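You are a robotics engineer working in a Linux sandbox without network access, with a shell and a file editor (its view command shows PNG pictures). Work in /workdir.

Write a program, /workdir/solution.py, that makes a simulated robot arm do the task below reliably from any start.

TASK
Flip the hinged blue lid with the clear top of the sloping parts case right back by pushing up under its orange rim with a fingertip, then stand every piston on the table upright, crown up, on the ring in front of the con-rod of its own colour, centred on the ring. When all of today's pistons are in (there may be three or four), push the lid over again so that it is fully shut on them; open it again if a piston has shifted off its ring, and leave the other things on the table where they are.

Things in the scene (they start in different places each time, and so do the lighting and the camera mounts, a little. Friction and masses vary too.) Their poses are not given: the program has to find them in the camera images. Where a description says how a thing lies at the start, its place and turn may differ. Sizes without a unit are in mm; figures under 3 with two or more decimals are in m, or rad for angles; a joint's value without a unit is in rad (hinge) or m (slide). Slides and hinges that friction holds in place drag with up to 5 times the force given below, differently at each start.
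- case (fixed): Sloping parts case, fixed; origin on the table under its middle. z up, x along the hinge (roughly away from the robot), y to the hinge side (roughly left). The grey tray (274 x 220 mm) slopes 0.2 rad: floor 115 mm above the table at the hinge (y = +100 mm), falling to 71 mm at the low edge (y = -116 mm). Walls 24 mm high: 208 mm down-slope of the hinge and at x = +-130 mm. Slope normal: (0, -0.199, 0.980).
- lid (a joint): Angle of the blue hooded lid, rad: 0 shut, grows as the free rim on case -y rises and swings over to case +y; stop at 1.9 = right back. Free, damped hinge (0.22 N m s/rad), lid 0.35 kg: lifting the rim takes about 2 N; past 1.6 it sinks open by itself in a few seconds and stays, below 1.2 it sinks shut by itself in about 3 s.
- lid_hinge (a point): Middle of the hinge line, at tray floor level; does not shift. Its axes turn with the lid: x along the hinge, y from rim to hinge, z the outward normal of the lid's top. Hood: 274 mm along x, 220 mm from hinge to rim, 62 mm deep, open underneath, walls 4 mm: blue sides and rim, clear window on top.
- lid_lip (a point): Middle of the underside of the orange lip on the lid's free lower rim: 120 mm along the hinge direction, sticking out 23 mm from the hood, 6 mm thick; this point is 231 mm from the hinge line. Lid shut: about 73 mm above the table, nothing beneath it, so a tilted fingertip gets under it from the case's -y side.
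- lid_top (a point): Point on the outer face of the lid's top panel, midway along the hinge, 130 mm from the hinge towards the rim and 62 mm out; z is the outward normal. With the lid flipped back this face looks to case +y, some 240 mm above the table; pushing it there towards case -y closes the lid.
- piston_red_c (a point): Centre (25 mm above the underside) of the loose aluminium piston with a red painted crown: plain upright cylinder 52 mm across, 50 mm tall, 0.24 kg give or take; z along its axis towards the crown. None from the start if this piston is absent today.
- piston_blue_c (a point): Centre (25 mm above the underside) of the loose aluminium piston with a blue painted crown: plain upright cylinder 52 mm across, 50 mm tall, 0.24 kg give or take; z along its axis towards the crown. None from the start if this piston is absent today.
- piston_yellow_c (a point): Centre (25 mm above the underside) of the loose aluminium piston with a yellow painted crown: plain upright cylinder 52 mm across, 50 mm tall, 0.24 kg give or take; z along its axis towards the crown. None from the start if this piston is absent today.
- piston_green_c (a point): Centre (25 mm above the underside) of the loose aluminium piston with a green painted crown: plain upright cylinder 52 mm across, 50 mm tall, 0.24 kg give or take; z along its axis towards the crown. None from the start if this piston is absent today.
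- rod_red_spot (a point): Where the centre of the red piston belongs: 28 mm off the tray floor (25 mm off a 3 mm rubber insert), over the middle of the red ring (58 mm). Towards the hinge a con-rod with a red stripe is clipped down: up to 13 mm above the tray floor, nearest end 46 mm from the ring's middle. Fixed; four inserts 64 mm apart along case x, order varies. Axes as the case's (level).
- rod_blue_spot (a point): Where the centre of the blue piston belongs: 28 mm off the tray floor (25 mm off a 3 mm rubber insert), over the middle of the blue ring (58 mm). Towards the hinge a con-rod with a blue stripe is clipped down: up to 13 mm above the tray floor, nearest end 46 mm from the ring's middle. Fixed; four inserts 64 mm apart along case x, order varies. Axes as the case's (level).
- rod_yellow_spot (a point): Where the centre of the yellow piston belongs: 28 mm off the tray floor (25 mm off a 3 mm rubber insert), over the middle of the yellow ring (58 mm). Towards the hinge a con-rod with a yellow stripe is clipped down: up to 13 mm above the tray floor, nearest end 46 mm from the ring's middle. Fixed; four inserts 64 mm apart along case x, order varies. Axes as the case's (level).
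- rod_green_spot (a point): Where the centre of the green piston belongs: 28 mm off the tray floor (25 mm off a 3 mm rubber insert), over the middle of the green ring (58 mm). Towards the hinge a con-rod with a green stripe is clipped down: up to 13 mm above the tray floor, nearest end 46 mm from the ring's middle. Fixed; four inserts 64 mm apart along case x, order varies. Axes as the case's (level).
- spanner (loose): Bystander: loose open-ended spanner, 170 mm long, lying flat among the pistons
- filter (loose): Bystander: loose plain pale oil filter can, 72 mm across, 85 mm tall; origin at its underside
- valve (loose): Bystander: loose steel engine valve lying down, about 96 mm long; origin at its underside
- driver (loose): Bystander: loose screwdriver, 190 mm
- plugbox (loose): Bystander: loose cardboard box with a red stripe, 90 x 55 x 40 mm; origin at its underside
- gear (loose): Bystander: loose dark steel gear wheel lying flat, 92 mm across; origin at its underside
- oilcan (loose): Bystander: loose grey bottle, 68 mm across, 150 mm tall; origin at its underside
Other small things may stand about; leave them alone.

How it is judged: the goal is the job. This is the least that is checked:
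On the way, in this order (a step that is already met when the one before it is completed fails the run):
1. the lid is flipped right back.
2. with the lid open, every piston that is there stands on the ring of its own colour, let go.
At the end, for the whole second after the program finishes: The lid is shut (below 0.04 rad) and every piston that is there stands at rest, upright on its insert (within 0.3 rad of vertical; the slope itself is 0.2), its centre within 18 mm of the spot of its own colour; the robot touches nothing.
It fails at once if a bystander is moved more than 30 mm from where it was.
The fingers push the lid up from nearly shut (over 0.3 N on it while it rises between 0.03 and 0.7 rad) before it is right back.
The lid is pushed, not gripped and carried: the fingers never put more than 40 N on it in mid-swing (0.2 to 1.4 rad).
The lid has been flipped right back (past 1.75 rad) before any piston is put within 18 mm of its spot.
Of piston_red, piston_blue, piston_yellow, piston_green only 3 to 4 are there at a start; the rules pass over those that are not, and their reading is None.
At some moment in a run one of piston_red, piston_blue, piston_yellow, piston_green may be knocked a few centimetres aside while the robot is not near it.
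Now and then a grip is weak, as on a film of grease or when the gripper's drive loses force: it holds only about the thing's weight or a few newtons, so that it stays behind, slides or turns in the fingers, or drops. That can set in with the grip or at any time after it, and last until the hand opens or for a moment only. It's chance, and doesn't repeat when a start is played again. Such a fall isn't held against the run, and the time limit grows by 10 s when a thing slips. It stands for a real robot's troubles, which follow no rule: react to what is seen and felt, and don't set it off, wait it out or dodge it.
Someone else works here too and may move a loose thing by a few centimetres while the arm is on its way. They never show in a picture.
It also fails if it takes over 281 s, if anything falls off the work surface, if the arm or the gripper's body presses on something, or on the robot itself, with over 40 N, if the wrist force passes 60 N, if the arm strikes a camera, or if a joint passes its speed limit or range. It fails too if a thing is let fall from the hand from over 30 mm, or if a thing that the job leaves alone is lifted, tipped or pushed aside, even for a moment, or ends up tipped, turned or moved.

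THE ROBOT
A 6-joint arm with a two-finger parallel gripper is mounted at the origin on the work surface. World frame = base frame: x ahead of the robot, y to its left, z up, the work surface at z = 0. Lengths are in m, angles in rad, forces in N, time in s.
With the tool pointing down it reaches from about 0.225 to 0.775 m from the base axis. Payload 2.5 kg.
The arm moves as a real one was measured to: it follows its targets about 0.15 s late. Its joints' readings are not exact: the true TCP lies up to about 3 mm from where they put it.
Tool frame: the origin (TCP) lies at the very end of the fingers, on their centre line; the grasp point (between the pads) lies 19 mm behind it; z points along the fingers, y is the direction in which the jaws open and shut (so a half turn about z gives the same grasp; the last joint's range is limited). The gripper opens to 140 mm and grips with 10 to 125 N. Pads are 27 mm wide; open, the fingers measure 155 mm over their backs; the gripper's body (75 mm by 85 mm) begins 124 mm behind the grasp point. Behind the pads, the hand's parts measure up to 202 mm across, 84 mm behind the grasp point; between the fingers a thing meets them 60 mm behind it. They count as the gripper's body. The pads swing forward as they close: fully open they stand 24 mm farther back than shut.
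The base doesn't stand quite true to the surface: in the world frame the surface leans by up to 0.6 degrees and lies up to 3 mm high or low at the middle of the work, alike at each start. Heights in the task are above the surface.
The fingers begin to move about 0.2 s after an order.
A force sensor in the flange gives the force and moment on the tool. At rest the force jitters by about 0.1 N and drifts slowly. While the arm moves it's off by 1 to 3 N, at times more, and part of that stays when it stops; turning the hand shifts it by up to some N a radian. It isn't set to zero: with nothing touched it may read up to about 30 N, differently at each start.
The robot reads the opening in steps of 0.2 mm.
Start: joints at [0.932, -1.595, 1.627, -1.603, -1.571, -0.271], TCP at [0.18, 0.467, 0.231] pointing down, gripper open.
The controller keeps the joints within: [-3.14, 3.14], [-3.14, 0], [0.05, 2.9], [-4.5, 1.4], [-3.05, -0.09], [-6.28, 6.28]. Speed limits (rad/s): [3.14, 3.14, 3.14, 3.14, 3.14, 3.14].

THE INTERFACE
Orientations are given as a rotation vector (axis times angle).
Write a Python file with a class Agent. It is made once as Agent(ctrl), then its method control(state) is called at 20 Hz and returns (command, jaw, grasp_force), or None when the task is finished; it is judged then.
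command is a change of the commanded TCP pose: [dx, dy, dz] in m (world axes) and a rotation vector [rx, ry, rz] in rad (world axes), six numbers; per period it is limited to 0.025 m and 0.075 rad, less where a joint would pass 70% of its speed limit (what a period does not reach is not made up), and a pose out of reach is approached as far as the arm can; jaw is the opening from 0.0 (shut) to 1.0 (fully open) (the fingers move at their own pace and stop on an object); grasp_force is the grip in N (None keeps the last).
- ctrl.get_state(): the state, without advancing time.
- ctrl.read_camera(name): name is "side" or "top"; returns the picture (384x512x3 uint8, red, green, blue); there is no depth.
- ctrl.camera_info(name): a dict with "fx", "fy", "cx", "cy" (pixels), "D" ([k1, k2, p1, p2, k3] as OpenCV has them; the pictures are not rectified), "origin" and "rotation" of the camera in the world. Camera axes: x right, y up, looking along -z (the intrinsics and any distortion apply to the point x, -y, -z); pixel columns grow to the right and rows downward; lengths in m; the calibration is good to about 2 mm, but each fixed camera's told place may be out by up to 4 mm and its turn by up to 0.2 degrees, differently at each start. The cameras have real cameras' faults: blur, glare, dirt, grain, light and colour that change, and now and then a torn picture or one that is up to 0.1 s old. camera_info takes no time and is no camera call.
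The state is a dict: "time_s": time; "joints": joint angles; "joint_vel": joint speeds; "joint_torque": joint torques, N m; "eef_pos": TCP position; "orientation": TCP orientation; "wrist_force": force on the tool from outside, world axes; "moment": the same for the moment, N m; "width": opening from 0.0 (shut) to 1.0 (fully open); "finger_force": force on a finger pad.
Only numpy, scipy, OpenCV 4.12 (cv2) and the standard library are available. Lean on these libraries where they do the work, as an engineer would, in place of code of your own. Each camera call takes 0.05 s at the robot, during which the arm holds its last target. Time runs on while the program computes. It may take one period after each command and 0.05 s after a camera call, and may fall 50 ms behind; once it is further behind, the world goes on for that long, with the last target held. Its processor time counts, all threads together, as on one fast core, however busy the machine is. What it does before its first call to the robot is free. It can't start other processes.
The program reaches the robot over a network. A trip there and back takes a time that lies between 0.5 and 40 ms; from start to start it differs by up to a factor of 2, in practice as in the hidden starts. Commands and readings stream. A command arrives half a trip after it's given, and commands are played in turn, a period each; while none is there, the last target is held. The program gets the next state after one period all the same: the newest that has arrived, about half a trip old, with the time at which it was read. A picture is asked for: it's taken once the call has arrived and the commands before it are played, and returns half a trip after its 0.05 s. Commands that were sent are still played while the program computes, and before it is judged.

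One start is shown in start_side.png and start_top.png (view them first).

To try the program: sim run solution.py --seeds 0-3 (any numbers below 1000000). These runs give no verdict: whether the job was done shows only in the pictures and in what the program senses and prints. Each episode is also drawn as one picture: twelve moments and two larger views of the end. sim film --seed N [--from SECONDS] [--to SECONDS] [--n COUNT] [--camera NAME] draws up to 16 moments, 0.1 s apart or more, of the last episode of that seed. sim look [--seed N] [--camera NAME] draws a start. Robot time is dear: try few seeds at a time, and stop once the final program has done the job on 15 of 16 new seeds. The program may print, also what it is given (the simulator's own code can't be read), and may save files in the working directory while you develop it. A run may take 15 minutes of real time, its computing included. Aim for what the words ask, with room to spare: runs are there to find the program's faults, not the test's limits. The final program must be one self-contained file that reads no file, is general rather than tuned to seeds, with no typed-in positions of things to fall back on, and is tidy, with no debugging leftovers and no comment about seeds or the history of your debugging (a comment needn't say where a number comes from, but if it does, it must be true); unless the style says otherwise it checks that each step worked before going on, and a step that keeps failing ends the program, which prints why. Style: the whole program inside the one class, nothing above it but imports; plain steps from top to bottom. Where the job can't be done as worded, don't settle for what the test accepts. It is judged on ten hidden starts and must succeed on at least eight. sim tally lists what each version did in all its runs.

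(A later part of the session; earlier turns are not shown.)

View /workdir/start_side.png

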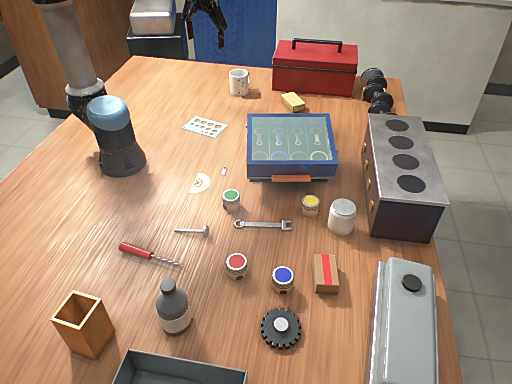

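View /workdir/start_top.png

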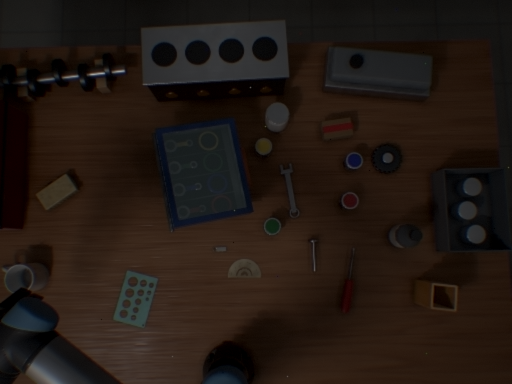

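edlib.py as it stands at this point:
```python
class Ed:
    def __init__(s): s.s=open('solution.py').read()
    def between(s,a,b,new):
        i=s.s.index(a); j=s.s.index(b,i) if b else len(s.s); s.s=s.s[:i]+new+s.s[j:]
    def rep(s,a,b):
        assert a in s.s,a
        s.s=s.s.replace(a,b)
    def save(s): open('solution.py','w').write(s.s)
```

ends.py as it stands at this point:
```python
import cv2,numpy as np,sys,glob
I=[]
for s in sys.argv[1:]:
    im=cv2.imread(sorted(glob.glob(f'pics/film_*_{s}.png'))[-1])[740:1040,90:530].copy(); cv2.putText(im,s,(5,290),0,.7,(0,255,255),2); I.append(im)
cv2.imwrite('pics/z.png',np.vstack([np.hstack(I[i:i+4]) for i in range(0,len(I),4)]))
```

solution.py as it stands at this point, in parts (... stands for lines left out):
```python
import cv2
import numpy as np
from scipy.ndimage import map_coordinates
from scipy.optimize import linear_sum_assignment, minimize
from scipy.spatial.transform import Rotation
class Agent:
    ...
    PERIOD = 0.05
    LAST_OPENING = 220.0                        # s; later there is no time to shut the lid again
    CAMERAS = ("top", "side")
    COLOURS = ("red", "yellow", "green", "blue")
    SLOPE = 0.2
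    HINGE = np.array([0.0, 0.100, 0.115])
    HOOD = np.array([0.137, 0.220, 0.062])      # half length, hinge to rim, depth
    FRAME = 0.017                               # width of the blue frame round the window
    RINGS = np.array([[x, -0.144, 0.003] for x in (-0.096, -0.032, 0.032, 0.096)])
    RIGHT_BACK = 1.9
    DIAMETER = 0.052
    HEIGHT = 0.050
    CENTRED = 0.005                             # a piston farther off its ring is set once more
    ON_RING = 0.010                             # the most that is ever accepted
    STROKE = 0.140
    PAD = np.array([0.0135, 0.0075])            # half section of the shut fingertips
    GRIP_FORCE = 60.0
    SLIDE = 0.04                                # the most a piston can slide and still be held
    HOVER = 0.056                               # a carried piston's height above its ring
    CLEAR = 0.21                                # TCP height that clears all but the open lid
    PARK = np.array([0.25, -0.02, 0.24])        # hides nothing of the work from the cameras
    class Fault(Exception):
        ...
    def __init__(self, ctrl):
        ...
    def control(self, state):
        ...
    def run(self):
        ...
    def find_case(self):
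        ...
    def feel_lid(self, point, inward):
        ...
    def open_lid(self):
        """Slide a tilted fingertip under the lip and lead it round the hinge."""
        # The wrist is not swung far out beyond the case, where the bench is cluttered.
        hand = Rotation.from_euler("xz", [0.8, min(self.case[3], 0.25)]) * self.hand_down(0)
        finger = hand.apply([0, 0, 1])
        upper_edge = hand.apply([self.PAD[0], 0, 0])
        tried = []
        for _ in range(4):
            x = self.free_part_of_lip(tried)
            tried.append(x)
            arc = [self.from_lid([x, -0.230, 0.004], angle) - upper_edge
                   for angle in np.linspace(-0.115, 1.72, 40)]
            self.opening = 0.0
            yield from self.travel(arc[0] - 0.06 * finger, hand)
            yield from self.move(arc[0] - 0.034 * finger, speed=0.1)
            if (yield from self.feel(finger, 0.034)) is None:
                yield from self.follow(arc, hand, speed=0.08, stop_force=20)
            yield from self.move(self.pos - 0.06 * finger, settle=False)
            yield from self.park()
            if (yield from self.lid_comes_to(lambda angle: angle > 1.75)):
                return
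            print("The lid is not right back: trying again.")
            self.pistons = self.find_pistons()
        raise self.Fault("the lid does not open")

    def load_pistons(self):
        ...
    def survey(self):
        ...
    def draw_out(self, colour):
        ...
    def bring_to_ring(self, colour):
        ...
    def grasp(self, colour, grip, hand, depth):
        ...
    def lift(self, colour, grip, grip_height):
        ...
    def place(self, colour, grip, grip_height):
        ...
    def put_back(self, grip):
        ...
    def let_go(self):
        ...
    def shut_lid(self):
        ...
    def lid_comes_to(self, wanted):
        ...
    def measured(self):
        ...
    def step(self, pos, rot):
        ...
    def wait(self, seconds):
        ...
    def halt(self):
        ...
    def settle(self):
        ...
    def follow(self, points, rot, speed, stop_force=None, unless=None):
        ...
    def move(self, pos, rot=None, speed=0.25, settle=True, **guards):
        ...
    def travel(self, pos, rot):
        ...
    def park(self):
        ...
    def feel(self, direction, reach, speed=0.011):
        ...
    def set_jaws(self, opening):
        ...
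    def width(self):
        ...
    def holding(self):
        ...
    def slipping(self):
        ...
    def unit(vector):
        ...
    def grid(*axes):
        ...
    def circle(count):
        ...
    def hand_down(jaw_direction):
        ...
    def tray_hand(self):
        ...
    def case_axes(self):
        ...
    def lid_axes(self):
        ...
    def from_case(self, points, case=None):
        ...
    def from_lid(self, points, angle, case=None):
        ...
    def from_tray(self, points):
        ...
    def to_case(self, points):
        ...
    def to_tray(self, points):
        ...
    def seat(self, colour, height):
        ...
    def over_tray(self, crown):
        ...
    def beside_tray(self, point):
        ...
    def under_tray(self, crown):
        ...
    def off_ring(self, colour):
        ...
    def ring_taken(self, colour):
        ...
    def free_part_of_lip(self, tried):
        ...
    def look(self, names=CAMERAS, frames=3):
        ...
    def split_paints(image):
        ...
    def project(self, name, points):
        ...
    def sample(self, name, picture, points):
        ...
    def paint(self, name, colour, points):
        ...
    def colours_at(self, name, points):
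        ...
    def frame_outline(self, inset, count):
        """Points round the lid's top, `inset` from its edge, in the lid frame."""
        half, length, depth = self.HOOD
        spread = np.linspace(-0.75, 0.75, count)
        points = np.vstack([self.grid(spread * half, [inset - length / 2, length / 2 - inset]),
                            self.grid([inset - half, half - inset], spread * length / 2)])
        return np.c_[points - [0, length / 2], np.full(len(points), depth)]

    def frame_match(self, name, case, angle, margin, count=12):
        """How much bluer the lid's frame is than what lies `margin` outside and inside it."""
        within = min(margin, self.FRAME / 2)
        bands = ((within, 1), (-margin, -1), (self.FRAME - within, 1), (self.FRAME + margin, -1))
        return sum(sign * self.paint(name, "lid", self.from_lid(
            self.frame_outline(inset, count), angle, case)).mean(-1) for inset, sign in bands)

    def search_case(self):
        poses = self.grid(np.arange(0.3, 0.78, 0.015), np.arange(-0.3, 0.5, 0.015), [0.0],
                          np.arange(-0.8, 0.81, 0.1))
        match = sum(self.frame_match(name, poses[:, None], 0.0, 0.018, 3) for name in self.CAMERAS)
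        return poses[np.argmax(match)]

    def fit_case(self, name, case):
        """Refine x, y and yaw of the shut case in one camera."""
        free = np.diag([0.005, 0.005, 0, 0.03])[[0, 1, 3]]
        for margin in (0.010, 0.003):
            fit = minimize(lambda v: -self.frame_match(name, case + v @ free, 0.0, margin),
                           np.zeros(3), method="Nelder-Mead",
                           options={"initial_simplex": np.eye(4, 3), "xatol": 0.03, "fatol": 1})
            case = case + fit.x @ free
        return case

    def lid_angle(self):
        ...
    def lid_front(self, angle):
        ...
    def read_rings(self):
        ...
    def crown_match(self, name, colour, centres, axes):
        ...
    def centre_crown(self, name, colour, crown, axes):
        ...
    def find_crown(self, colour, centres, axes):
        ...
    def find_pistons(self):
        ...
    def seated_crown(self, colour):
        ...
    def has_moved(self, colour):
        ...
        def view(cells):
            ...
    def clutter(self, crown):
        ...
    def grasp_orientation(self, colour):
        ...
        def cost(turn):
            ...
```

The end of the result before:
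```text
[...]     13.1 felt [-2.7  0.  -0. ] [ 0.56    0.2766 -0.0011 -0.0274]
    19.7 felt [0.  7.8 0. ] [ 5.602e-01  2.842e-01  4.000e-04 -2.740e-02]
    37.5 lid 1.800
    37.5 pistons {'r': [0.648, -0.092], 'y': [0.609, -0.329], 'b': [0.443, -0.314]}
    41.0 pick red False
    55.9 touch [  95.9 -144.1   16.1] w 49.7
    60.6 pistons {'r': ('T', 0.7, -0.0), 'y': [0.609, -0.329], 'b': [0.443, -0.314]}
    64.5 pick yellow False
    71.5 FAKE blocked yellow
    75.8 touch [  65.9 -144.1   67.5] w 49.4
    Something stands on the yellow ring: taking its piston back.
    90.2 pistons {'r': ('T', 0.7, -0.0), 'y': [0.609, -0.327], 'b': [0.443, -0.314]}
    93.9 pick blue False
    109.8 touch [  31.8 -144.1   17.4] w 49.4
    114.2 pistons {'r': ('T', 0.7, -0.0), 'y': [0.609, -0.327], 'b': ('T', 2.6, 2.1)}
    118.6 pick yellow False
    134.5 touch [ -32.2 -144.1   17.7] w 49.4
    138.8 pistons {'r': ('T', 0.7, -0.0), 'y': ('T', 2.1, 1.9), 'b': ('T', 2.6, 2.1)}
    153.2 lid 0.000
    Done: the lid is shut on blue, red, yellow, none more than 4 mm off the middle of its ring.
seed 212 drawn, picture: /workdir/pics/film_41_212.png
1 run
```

```bash
cd /workdir; python3 - <<'E'
from edlib import Ed
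e=Ed()
e.rep("            if (yield from self.lid_comes_to(lambda angle: angle > 1.75)):","            # The cameras tell the open lid's angle only roughly; past 1.6 it sinks right back.\n            if (yield from self.lid_comes_to(lambda angle: angle > 1.65)):")
e.rep("    def frame_match(self, name, case, angle, margin, count=12):\n        \"\"\"How much bluer the lid's frame","    def frame_match(self, name, case, margin, count=12):\n        \"\"\"How much bluer the shut lid's frame")
e.rep("self.frame_outline(inset, count), angle, case)","self.frame_outline(inset, count), 0.0, case)")
e.rep("poses[:, None], 0.0, 0.018, 3)","poses[:, None], 0.018, 3)"); e.rep("case + v @ free, 0.0, margin)","case + v @ free, margin)")
e.save()
E
awk 'length>100' solution.py; sed -n '/def lid_comes_to/,/def case_axes/p' solution.py; sim run solution.py --seeds 300-307
```

```bash
cd /workdir; sim run solution.py --seeds 308-315; python3 ends.py $(seq 300 315); sim tally
```

View /workdir/pics/z.png

```text
    def lid_comes_to(self, wanted):
        """Watch the lid for a few seconds, since it sinks slowly."""
        for _ in range(5):
            self.look()
            if wanted(self.lid_angle()):
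                return True
            yield from self.wait(0.4)
        return False

    # ------------------------------------------------------------------ motion

    def measured(self):
        return np.array(self.state["eef_pos"]), Rotation.from_rotvec(self.state["orientation"])

    def step(self, pos, rot):
        command = np.r_[pos - self.pos, (rot * self.rot.inv()).as_rotvec()]
        self.pos, self.rot = np.array(pos), rot
        yield command, self.opening / self.STROKE, self.GRIP_FORCE

    def wait(self, seconds):
        for _ in range(round(seconds / self.PERIOD)):
            yield from self.step(self.pos, self.rot)

    def halt(self):
        """Draw the target back towards where the arm, which lags behind it, is now."""
        back = self.measured()[0] - self.pos
        yield from self.step(self.pos + back / max(1, np.linalg.norm(back) / 0.015), self.rot)

    def settle(self):
        """Let the arm catch up, and make up for what the controller did not reach."""
        yield from self.wait(0.4)
        pos, rot = self.measured()
        if np.linalg.norm(pos - self.pos) > 0.003:
            goal = self.pos, self.rot
            self.pos, self.rot = pos, rot
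            yield from self.follow([goal[0]], goal[1], speed=0.1)
            yield from self.wait(0.4)

    def follow(self, points, rot, speed, stop_force=None, unless=None):
        """Run smoothly through `points`. True if a force, or `unless()`, cut it short."""
        path = np.vstack([self.pos, points])
        along = np.r_[0, np.cumsum(np.linalg.norm(np.diff(path, axis=0), axis=1))]
        start, turn = self.rot, (rot * self.rot.inv()).as_rotvec()
        count = int((max(along[-1] / speed, np.linalg.norm(turn) / 0.8) + 0.4) / self.PERIOD)
        pace = np.minimum(np.minimum(np.arange(count), np.arange(count)[::-1]) + 1, 8)
        rest = np.array(self.state["wrist_force"])
        for share in np.cumsum(pace) / pace.sum():
            pos = np.array([np.interp(share * along[-1], along, axis) for axis in path.T])
            yield from self.step(pos, Rotation.from_rotvec(share * turn) * start)
            pushed = stop_force and np.linalg.norm(self.state["wrist_force"] - rest) > stop_force
            if pushed or (unless and unless()):
                yield from self.halt()
                return True
        return False

    def move(self, pos, rot=None, speed=0.25, settle=True, **guards):
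        stopped = yield from self.follow([pos], self.rot if rot is None else rot, speed, **guards)
        if settle and not stopped:
            yield from self.settle()
        return stopped

    def travel(self, pos, rot):
        """Go up to a clear height, across, and down."""
        if self.pos[2] < self.CLEAR - 0.01:
            yield from self.move([*self.pos[:2], self.CLEAR], settle=False)
        if pos[2] < self.CLEAR - 0.06:
            yield from self.move([*pos[:2], self.CLEAR], rot, settle=False)
        yield from self.move(pos, rot)

    def park(self):
        yield from self.travel(self.PARK, self.hand_down(self.case[3] - np.pi / 2))

    def feel(self, direction, reach, speed=0.011):
        """Creep until something pushes back. Gives the TCP at the touch, or None."""
        rest = np.array(self.state["wrist_force"])
        stride = speed * self.PERIOD
        for _ in range(round(reach / stride)):
            yield from self.step(self.pos + stride * direction, self.rot)
            if (rest - self.state["wrist_force"]) @ direction > 4.0:
                touch = self.measured()[0]
                yield from self.halt()
                return touch
        return None

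    def set_jaws(self, opening):
        self.opening = opening
        yield from self.wait(0.4)
        for _ in range(20):
            before = self.state["width"]
            yield from self.wait(0.15)
            if abs(self.state["width"] - before) < 0.003:
                return

    def width(self):
        return self.state["width"] * self.STROKE

    def holding(self):
        return self.width() > 0.6 * self.DIAMETER

    def slipping(self):
        return not self.holding() or self.state["finger_force"] < 0.4 * self.GRIP_FORCE

    # ------------------------------------------------------------------ geometry

    @staticmethod
    def unit(vector):
        return vector / np.linalg.norm(vector)

    @staticmethod
    def grid(*axes):
        return np.stack(np.meshgrid(*axes), -1).reshape(-1, len(axes))

    @staticmethod
    def circle(count):
        angle = np.linspace(0, 2 * np.pi, count, endpoint=False)
        return np.c_[np.cos(angle), np.sin(angle), np.zeros(count)]

    @staticmethod
    def hand_down(jaw_direction):
        return Rotation.from_euler("xz", [np.pi, jaw_direction + np.pi / 2])

    def tray_hand(self):
        """Square to the tray, jaws along the slope: the only way they fit between pistons."""
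        return self.lid_axes() * self.hand_down(-np.pi / 2)

    def case_axes(self):
seed 300: ran (174.8 s, 6.62 s of it while the program computed)
  peaks (forces smoothed over 0.04 s; joint_speed as a share of its limit): {'wrist_N': 15.9, 'joint_speed': 0.36}; upsets: ['piston_red was moved 15 mm at 14.0 s']
  printed:
    The blue piston slips: taking a new grip.
    Done: the lid is shut on blue, green, red, yellow, none more than 0 mm off the middle of its ring.
seed 301: ran (153.2 s, 7.99 s of it while the program computed)
  peaks (forces smoothed over 0.04 s; joint_speed as a share of its limit): {'wrist_N': 12.09, 'joint_speed': 0.36}; upsets: ['piston_red was moved 23 mm at 40.1 s']
  printed:
    The red piston has been moved: looking again.
    Done: the lid is shut on blue, green, red, yellow, none more than 3 mm off the middle of its ring.
seed 302: ran (155.61 s, 8.81 s of it while the program computed)
  peaks (forces smoothed over 0.04 s; joint_speed as a share of its limit): {'wrist_N': 21.93, 'joint_speed': 0.34}; upsets: ['piston_red was moved 35 mm at 40.1 s']
  printed:
    The red piston has been moved: looking again.
    Done: the lid is shut on blue, green, red, yellow, none more than 4 mm off the middle of its ring.
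seed 303: ran (146.57 s, 6.63 s of it while the program computed)
  peaks (forces smoothed over 0.04 s; joint_speed as a share of its limit): {'wrist_N': 16.21, 'joint_speed': 0.35}; upsets: ['piston_green knocked at 55.2 s']
  printed:
    Done: the lid is shut on blue, green, red, yellow, none more than 4 mm off the middle of its ring.
seed 304: ran (123.71 s, 6.38 s of it while the program computed)
  peaks (forces smoothed over 0.04 s; joint_speed as a share of its limit): {'wrist_N': 14.8, 'joint_speed': 0.32}
  printed:
    Done: the lid is shut on blue, green, red, none more than 2 mm off the middle of its ring.
seed 305: ran (53.58 s, 8.11 s of it while the program computed)
  peaks (forces smoothed over 0.04 s; joint_speed as a share of its limit): {'wrist_N': 19.38, 'joint_speed': 0.33}; upsets: ['piston_red was moved 32 mm at 3.9 s', 'piston_blue knocked at 19.9 s']
  printed:
    Stopped at 52 s: a piston is missing; in sight are ['blue', 'green', 'yellow']
seed 306: ran (120.72 s, 4.08 s of it while the program computed)
  peaks (forces smoothed over 0.04 s; joint_speed as a share of its limit): {'wrist_N': 18.36, 'joint_speed': 0.32}; upsets: ['piston_blue was moved 31 mm at 61.8 s']
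  printed:
    Done: the lid is shut on blue, green, yellow, none more than 8 mm off the middle of its ring.
seed 307: ran (143.61 s, 4.99 s of it while the program computed)
  peaks (forces smoothed over 0.04 s; joint_speed as a share of its limit): {'wrist_N': 14.18, 'joint_speed': 0.31}
  printed:
    Done: the lid is shut on blue, green, red, yellow, none more than 2 mm off the middle of its ring.
seed 300 drawn, picture: /workdir/pics/film_49_300.png
seed 301 drawn, picture: /workdir/pics/film_49_301.png
seed 302 drawn, picture: /workdir/pics/film_49_302.png
seed 303 drawn, picture: /workdir/pics/film_49_303.png
seed 304 drawn, picture: /workdir/pics/film_49_304.png
seed 305 drawn, picture: /workdir/pics/film_49_305.png
seed 306 drawn, picture: /workdir/pics/film_49_306.png
seed 307 drawn, picture: /workdir/pics/film_49_307.png
8 run
```

```text
seed 308: ran (130.78 s, 6.97 s of it while the program computed)
  peaks (forces smoothed over 0.04 s; joint_speed as a share of its limit): {'wrist_N': 15.21, 'joint_speed': 0.35}; upsets: ['piston_red was moved 21 mm at 40.9 s', 'piston_blue knocked at 49.0 s']
  printed:
    The red piston has been moved: looking again.
    Done: the lid is shut on blue, red, yellow, none more than 3 mm off the middle of its ring.
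seed 309: ran (153.44 s, 8.28 s of it while the program computed)
  peaks (forces smoothed over 0.04 s; joint_speed as a share of its limit): {'wrist_N': 20.95, 'joint_speed': 0.34}; upsets: ['piston_red knocked at 38.6 s']
  printed:
    The red piston has been moved: looking again.
    Done: the lid is shut on blue, green, red, yellow, none more than 3 mm off the middle of its ring.
seed 310: ran (169.82 s, 7.07 s of it while the program computed)
  peaks (forces smoothed over 0.04 s; joint_speed as a share of its limit): {'wrist_N': 15.9, 'joint_speed': 0.32}
  printed:
    The red piston slips: taking a new grip.
    The blue piston slips: taking a new grip.
    Done: the lid is shut on blue, red, yellow, none more than 3 mm off the middle of its ring.
seed 311: ran (158.86 s, 9.12 s of it while the program computed)
  peaks (forces smoothed over 0.04 s; joint_speed as a share of its limit): {'wrist_N': 18.65, 'joint_speed': 0.33}; upsets: ['piston_yellow knocked at 35.1 s']
  printed:
    The lid is not right back: trying again.
    Done: the lid is shut on blue, green, yellow, none more than 2 mm off the middle of its ring.
seed 312: ran (124.27 s, 5.03 s of it while the program computed)
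  peaks (forces smoothed over 0.04 s; joint_speed as a share of its limit): {'wrist_N': 15.59, 'joint_speed': 0.34}; upsets: ['piston_blue knocked at 20.7 s', 'piston_blue was moved 31 mm at 42.4 s']
  printed:
    Done: the lid is shut on blue, green, yellow, none more than 2 mm off the middle of its ring.
seed 313: ran (120.7 s, 4.29 s of it while the program computed)
  peaks (forces smoothed over 0.04 s; joint_speed as a share of its limit): {'wrist_N': 15.08, 'joint_speed': 0.31}; upsets: ['piston_blue was moved 16 mm at 4.4 s', 'piston_green knocked at 52.8 s']
  printed:
    Done: the lid is shut on blue, green, yellow, none more than 2 mm off the middle of its ring.
seed 314: ran (160.17 s, 5.96 s of it while the program computed)
  peaks (forces smoothed over 0.04 s; joint_speed as a share of its limit): {'wrist_N': 20.65, 'joint_speed': 0.34}; upsets: ['piston_red was moved 18 mm at 13.9 s', 'piston_yellow knocked at 36.4 s']
  printed:
    The blue piston slips: taking a new grip.
    Done: the lid is shut on blue, green, red, yellow, none more than 4 mm off the middle of its ring.
seed 315: ran (145.96 s, 6.86 s of it while the program computed)
  peaks (forces smoothed over 0.04 s; joint_speed as a share of its limit): {'wrist_N': 14.65, 'joint_speed': 0.32}; upsets: ['piston_yellow knocked at 58.1 s']
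  printed:
    Done: the lid is shut on blue, green, red, yellow, none more than 3 mm off the middle of its ring.
seed 308 drawn, picture: /workdir/pics/film_57_308.png
seed 309 drawn, picture: /workdir/pics/film_57_309.png
seed 310 drawn, picture: /workdir/pics/film_57_310.png
seed 311 drawn, picture: /workdir/pics/film_57_311.png
seed 312 drawn, picture: /workdir/pics/film_57_312.png
seed 313 drawn, picture: /workdir/pics/film_57_313.png
seed 314 drawn, picture: /workdir/pics/film_57_314.png
seed 315 drawn, picture: /workdir/pics/film_57_315.png
8 run
version 1, probe.py: 1 runs, on seeds 0; peak wrist force 0 N, highest fall 0 mm, largest shift of a thing to be left alone 0 mm
version 2, probe.py: 11 runs, on seeds 1-11; peak wrist force 0 N, highest fall 0 mm, largest shift of a thing to be left alone 0 mm
version 3, dev.py: 1 runs, on seeds 1; peak wrist force 16 N, highest fall 0 mm, largest shift of a thing to be left alone 0 mm
version 4, dev.py: 4 runs, on seeds 8-11; peak wrist force 32 N, highest fall 0 mm, largest shift of a thing to be left alone 0 mm
version 5, dev.py: 4 runs, on seeds 11,101,131,137; peak wrist force 34 N, highest fall 0 mm, largest shift of a thing to be left alone 0 mm
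version 6, solution.py: 16 runs, on seeds 200-215; peak wrist force 61 N, highest fall 0 mm, largest shift of a thing to be left alone 0 mm
version 7, dev.py: 1 runs, on seeds 210; peak wrist force 19 N, highest fall 0 mm, largest shift of a thing to be left alone 0 mm
version 8, dev.py: 2 runs, on seeds 212-213; peak wrist force 52 N, highest fall 3 mm, largest shift of a thing to be left alone 0 mm
version 9, dev.py: 1 runs, on seeds 212; peak wrist force 12 N, highest fall 0 mm, largest shift of a thing to be left alone 0 mm
version 10, solution.py as it stands: 16 runs, on seeds 300-315; peak wrist force 22 N, highest fall 0 mm, largest shift of a thing to be left alone 9 mm
```

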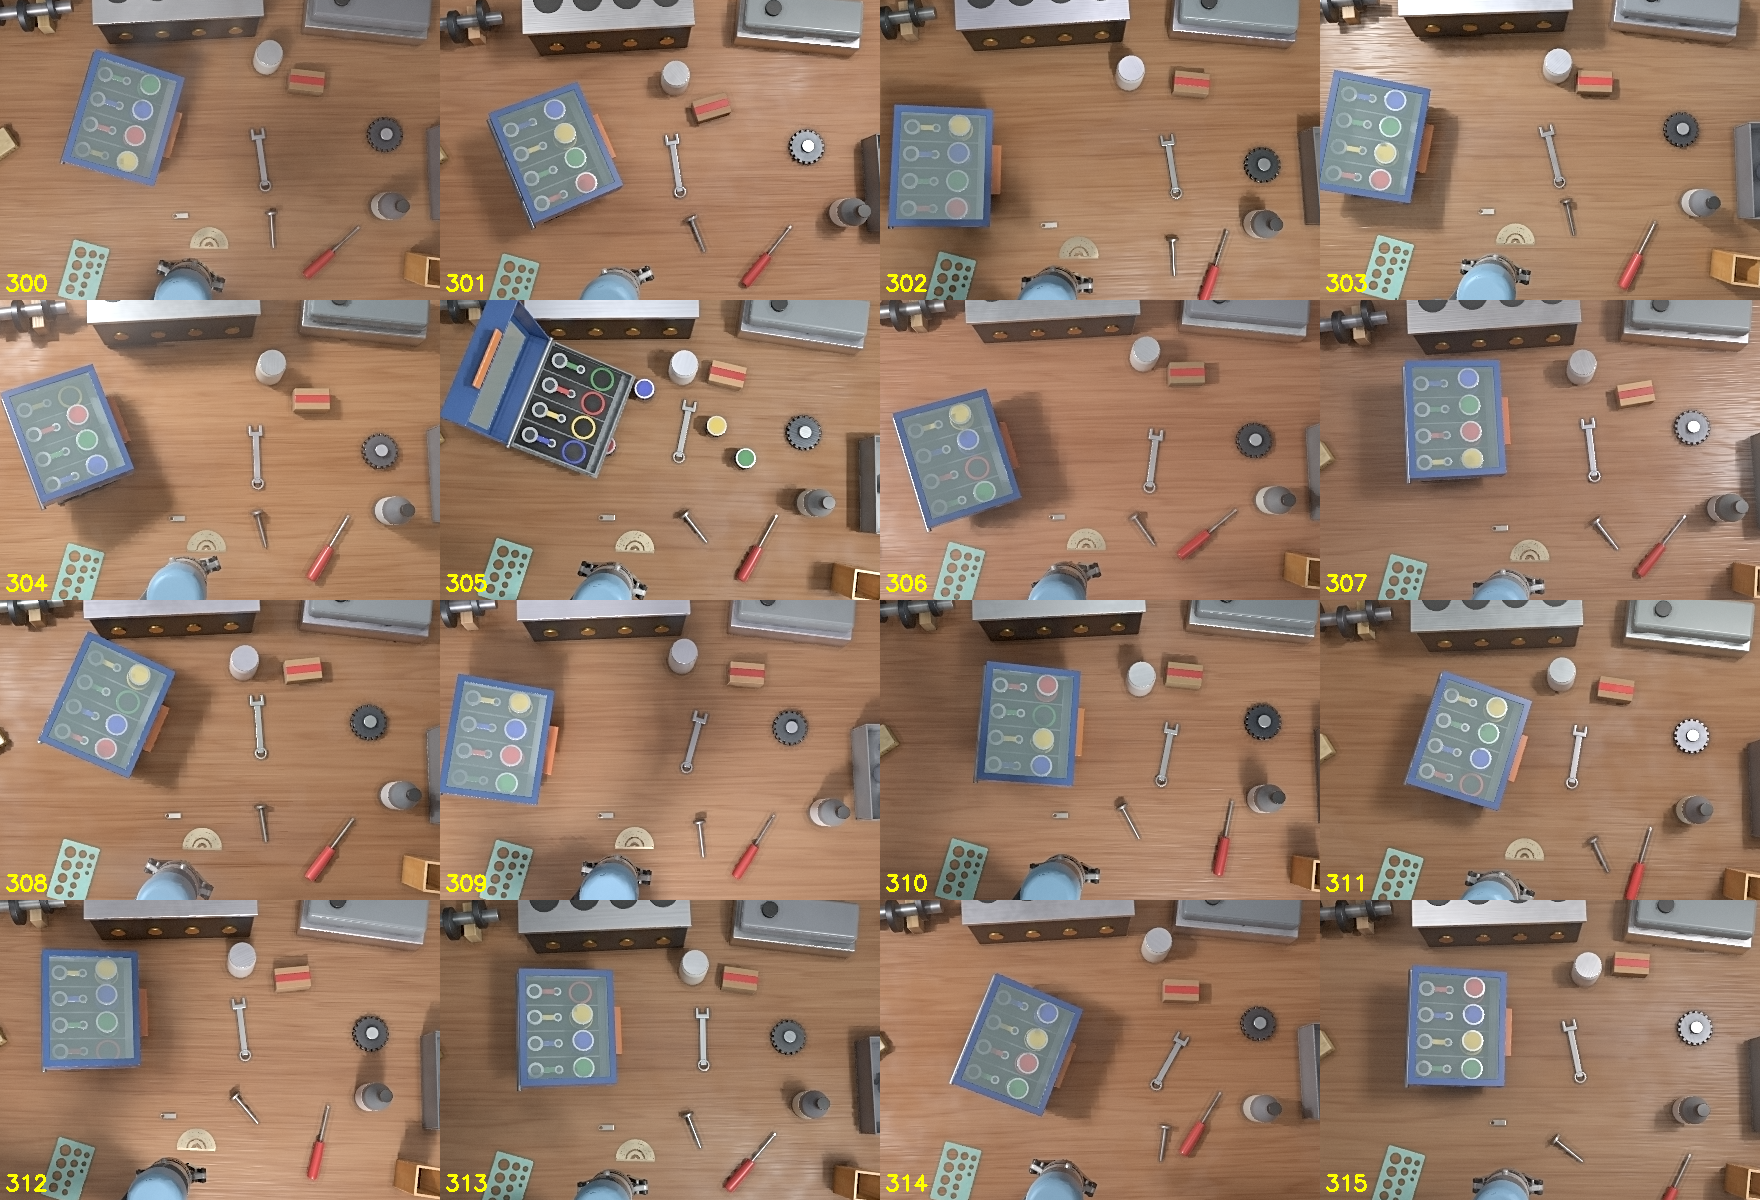

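```bash
cd /workdir; for s in $(seq 300 315); do a=$(sim film --seed $s --from 0 --to 300 --n 2 --camera top | awk '{print $2}'); echo $a; done > parts.txt; head -3 parts.txt; python3 - <<'E'
import cv2,numpy as np
D=[]
for s,p in zip(range(300,316),open('/workdir/parts.txt').read().split()):
    im=cv2.imread(p); h,w=im.shape[:2]
    if s==300: print(im.shape); cv2.imwrite('/workdir/pics/z2.png',im)
    a,b=im[:,:w//2].astype(float),im[:,w//2:].astype(float)
    d=np.clip(128+(b-a)*1.5,0,255).astype(np.uint8)[int(h*.15):int(h*.85),int(w/2*.3):int(w/2*.9)]; d=cv2.resize(d,(450,394)); cv2.putText(d,str(s),(5,380),0,.7,(0,255,255),2); D.append(d)
cv2.imwrite('/workdir/pics/z.png',np.vstack([np.hstack(D[i:i+4]) for i in range(0,16,4)]))
E
```

View /workdir/pics/z.png

View /workdir/pics/film_49_305.png

```text
/workdir/pics/part_1_300.png
/workdir/pics/part_2_301.png
/workdir/pics/part_3_302.png
(450, 1200, 3)
```

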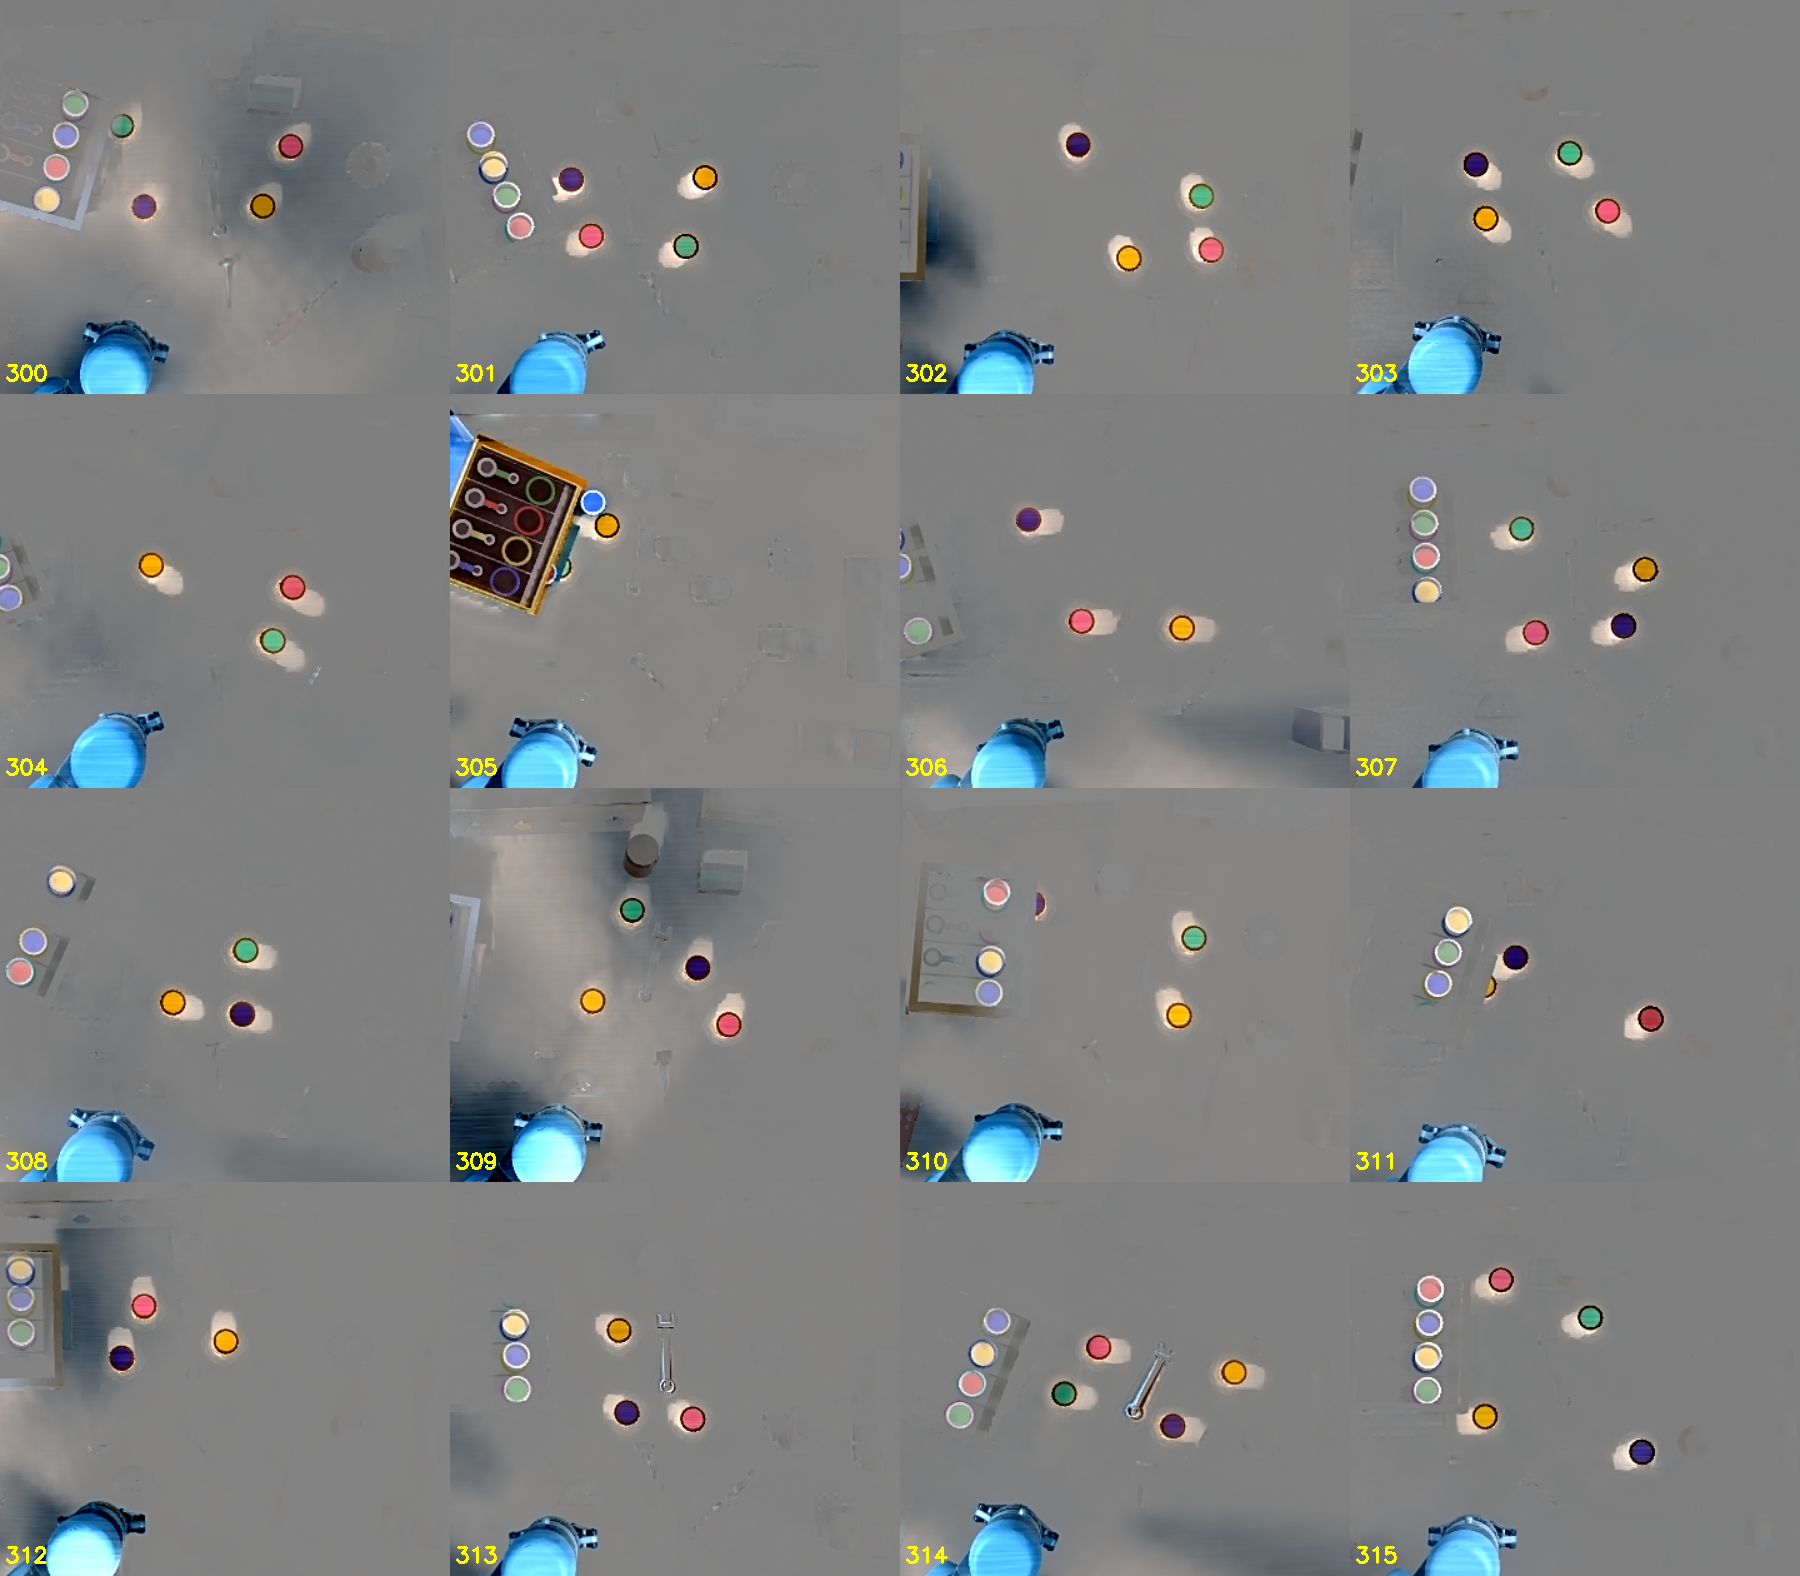

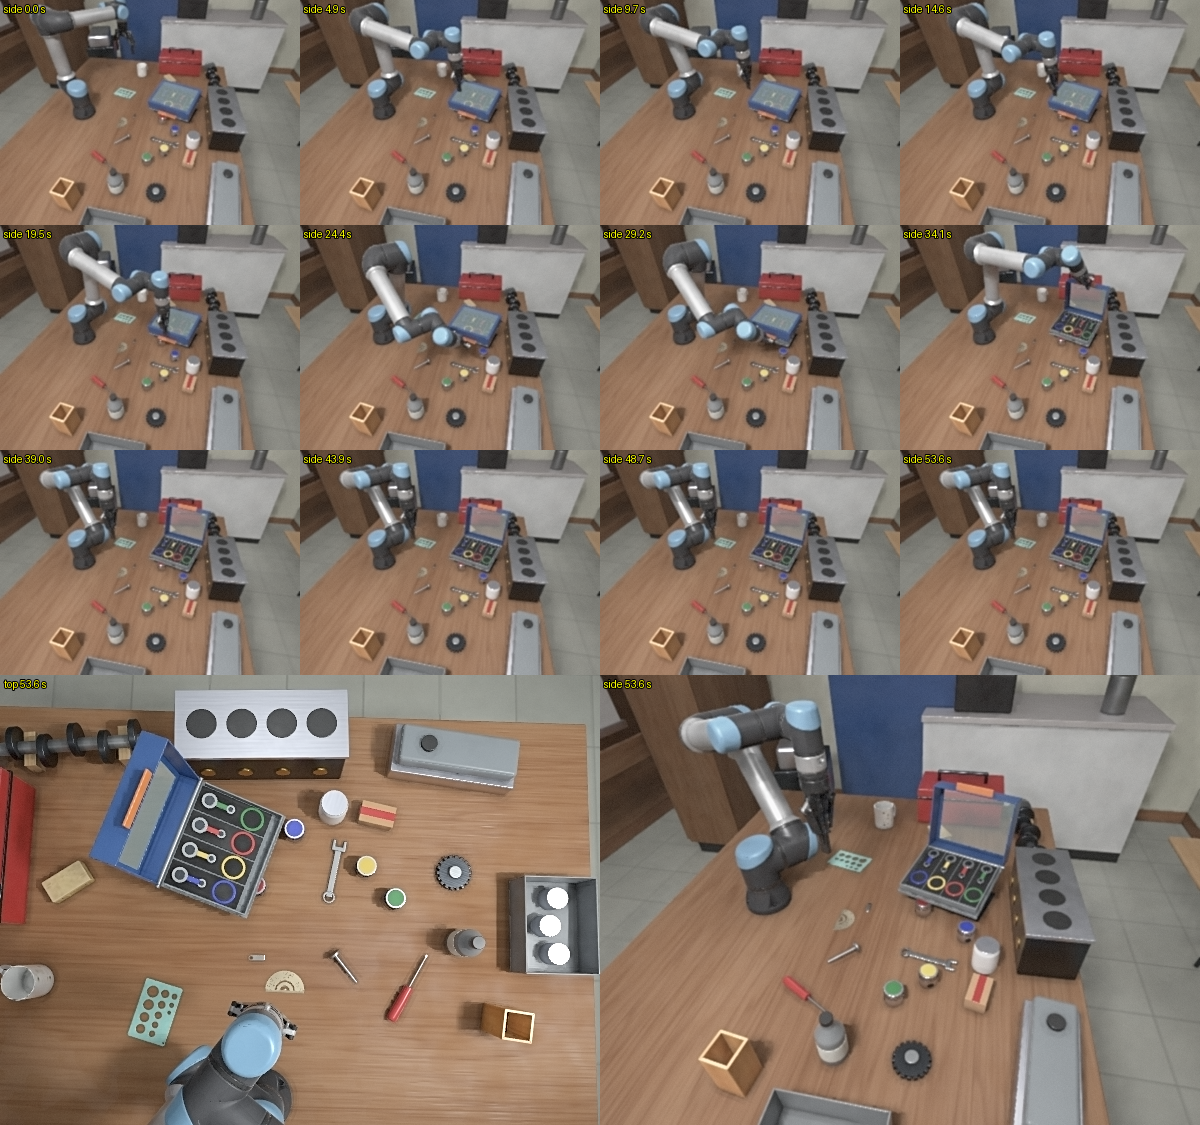

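```bash
cd /workdir; cat > when.py <<'E'
import subprocess,cv2,numpy as np
def pair(s,a,b):
    p=subprocess.run(f'sim film --seed {s} --from {a} --to {b} --n 2 --camera top',shell=True,capture_output=True,text=True).stdout.split()[1]
    im=cv2.imread(p); return im[:,:600],im[:,600:]
rows=[]
for s,ts in ((313,(0,52.3,58.5,79,100,121)),(314,(0,36,37.5,58.5,100,161))):
    F=[]
    for i in range(0,6,2): F+=pair(s,ts[i],ts[i+1])
    r=[]
    for t,f in zip(ts,F):
        c=cv2.resize(f[180:330,290:410],None,fx=2.5,fy=2.5,interpolation=cv2.INTER_CUBIC); d=np.clip(128+1.5*(f.astype(float)-F[0]),0,255).astype(np.uint8)
        d=cv2.resize(d[180:330,290:410],None,fx=2.5,fy=2.5,interpolation=cv2.INTER_CUBIC); cv2.putText(c,f'{s} {t}',(5,20),0,.7,(0,255,255),2); r.append(np.vstack([c,d]))
    rows.append(np.hstack(r))
cv2.imwrite('pics/z.png',np.vstack(rows))
E
python3 when.py
```

View /workdir/pics/z.png

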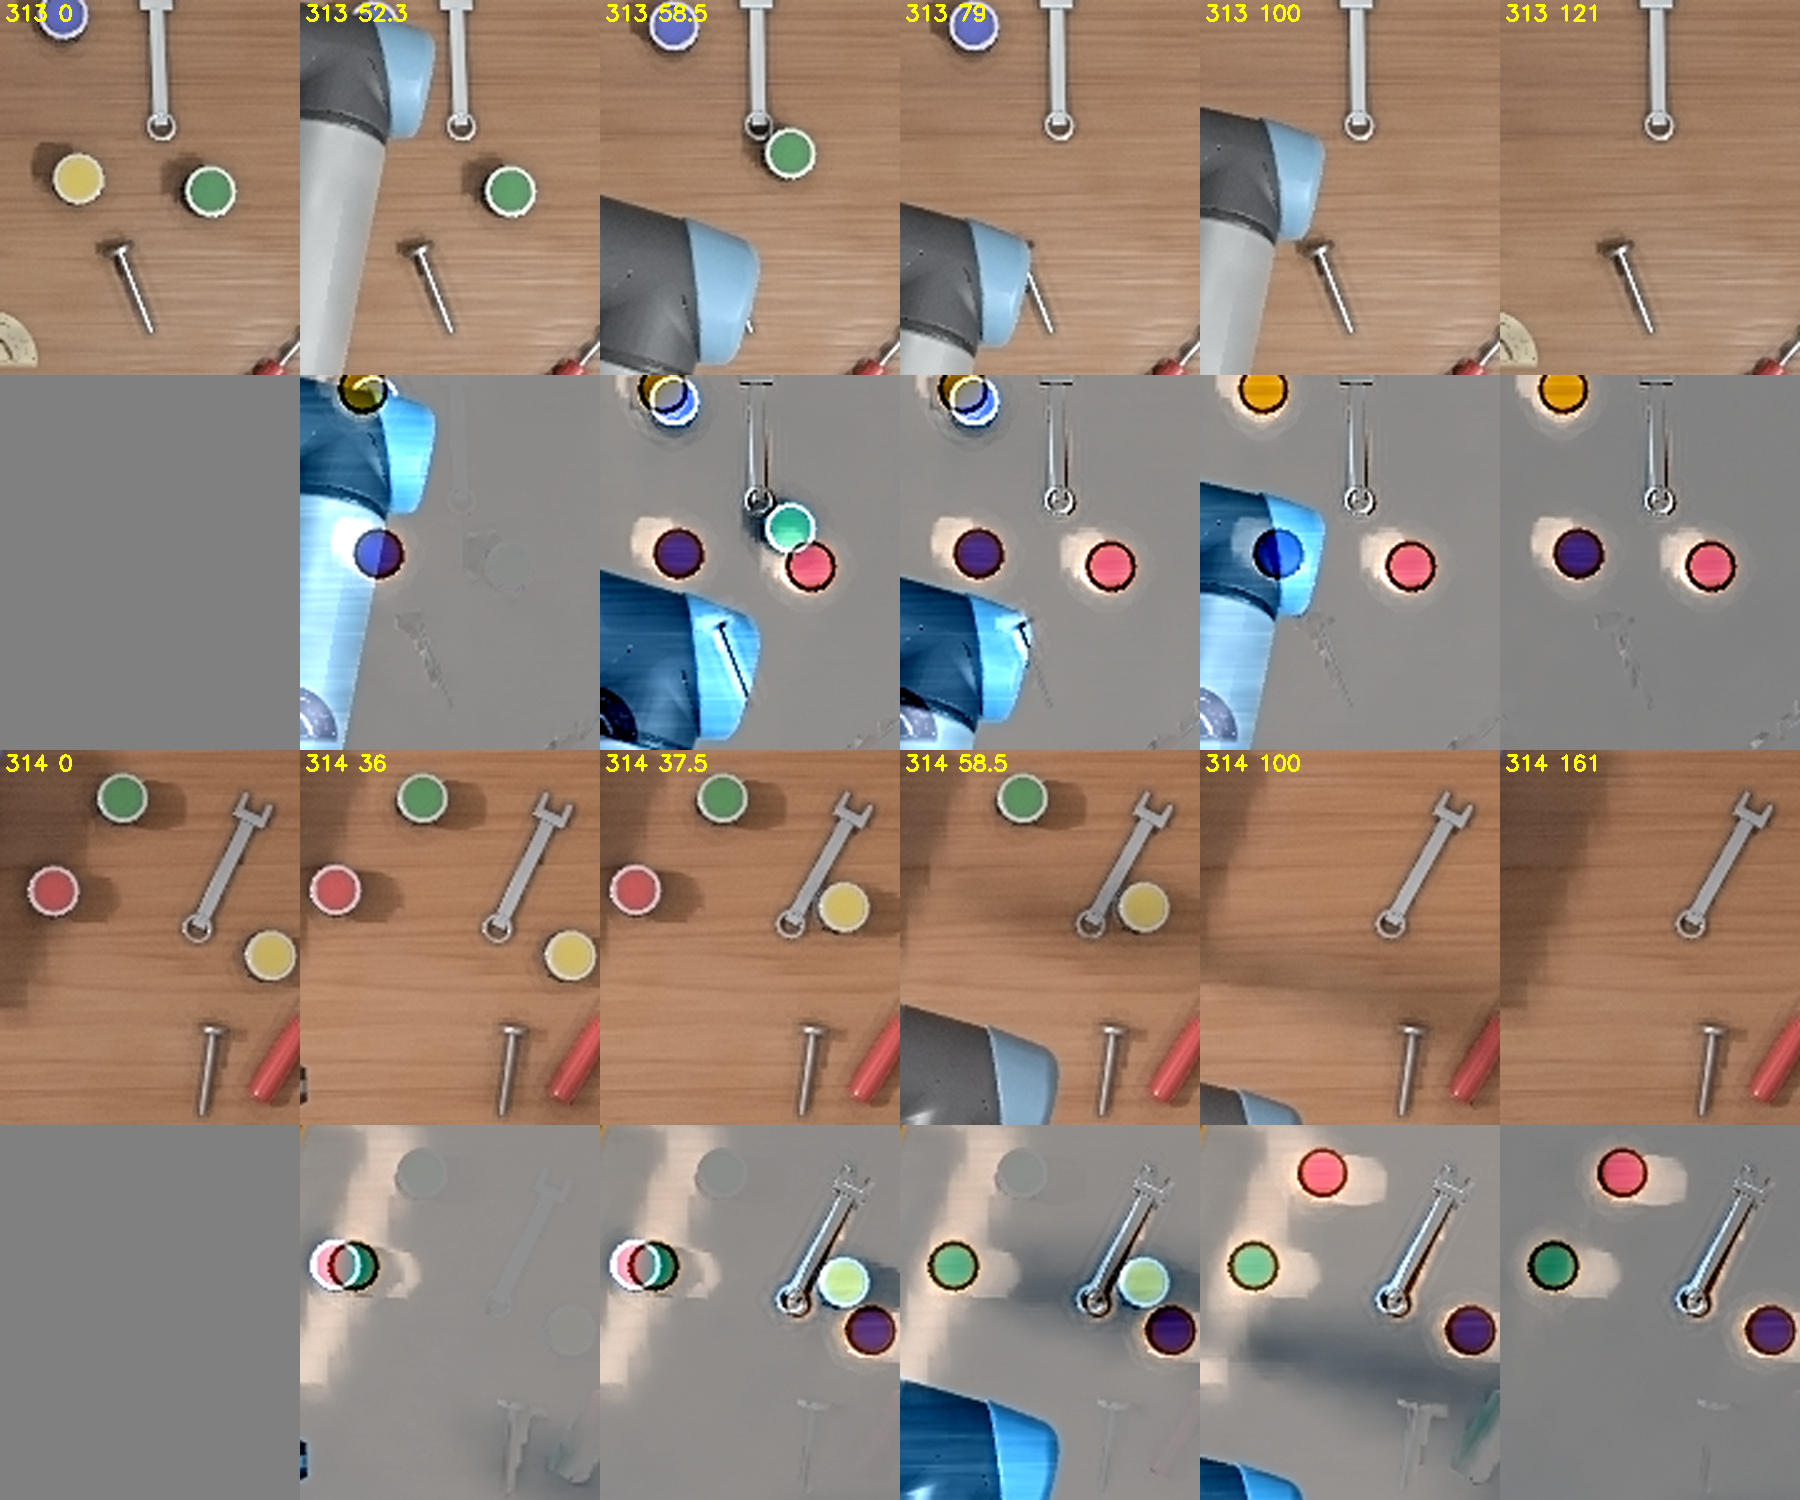

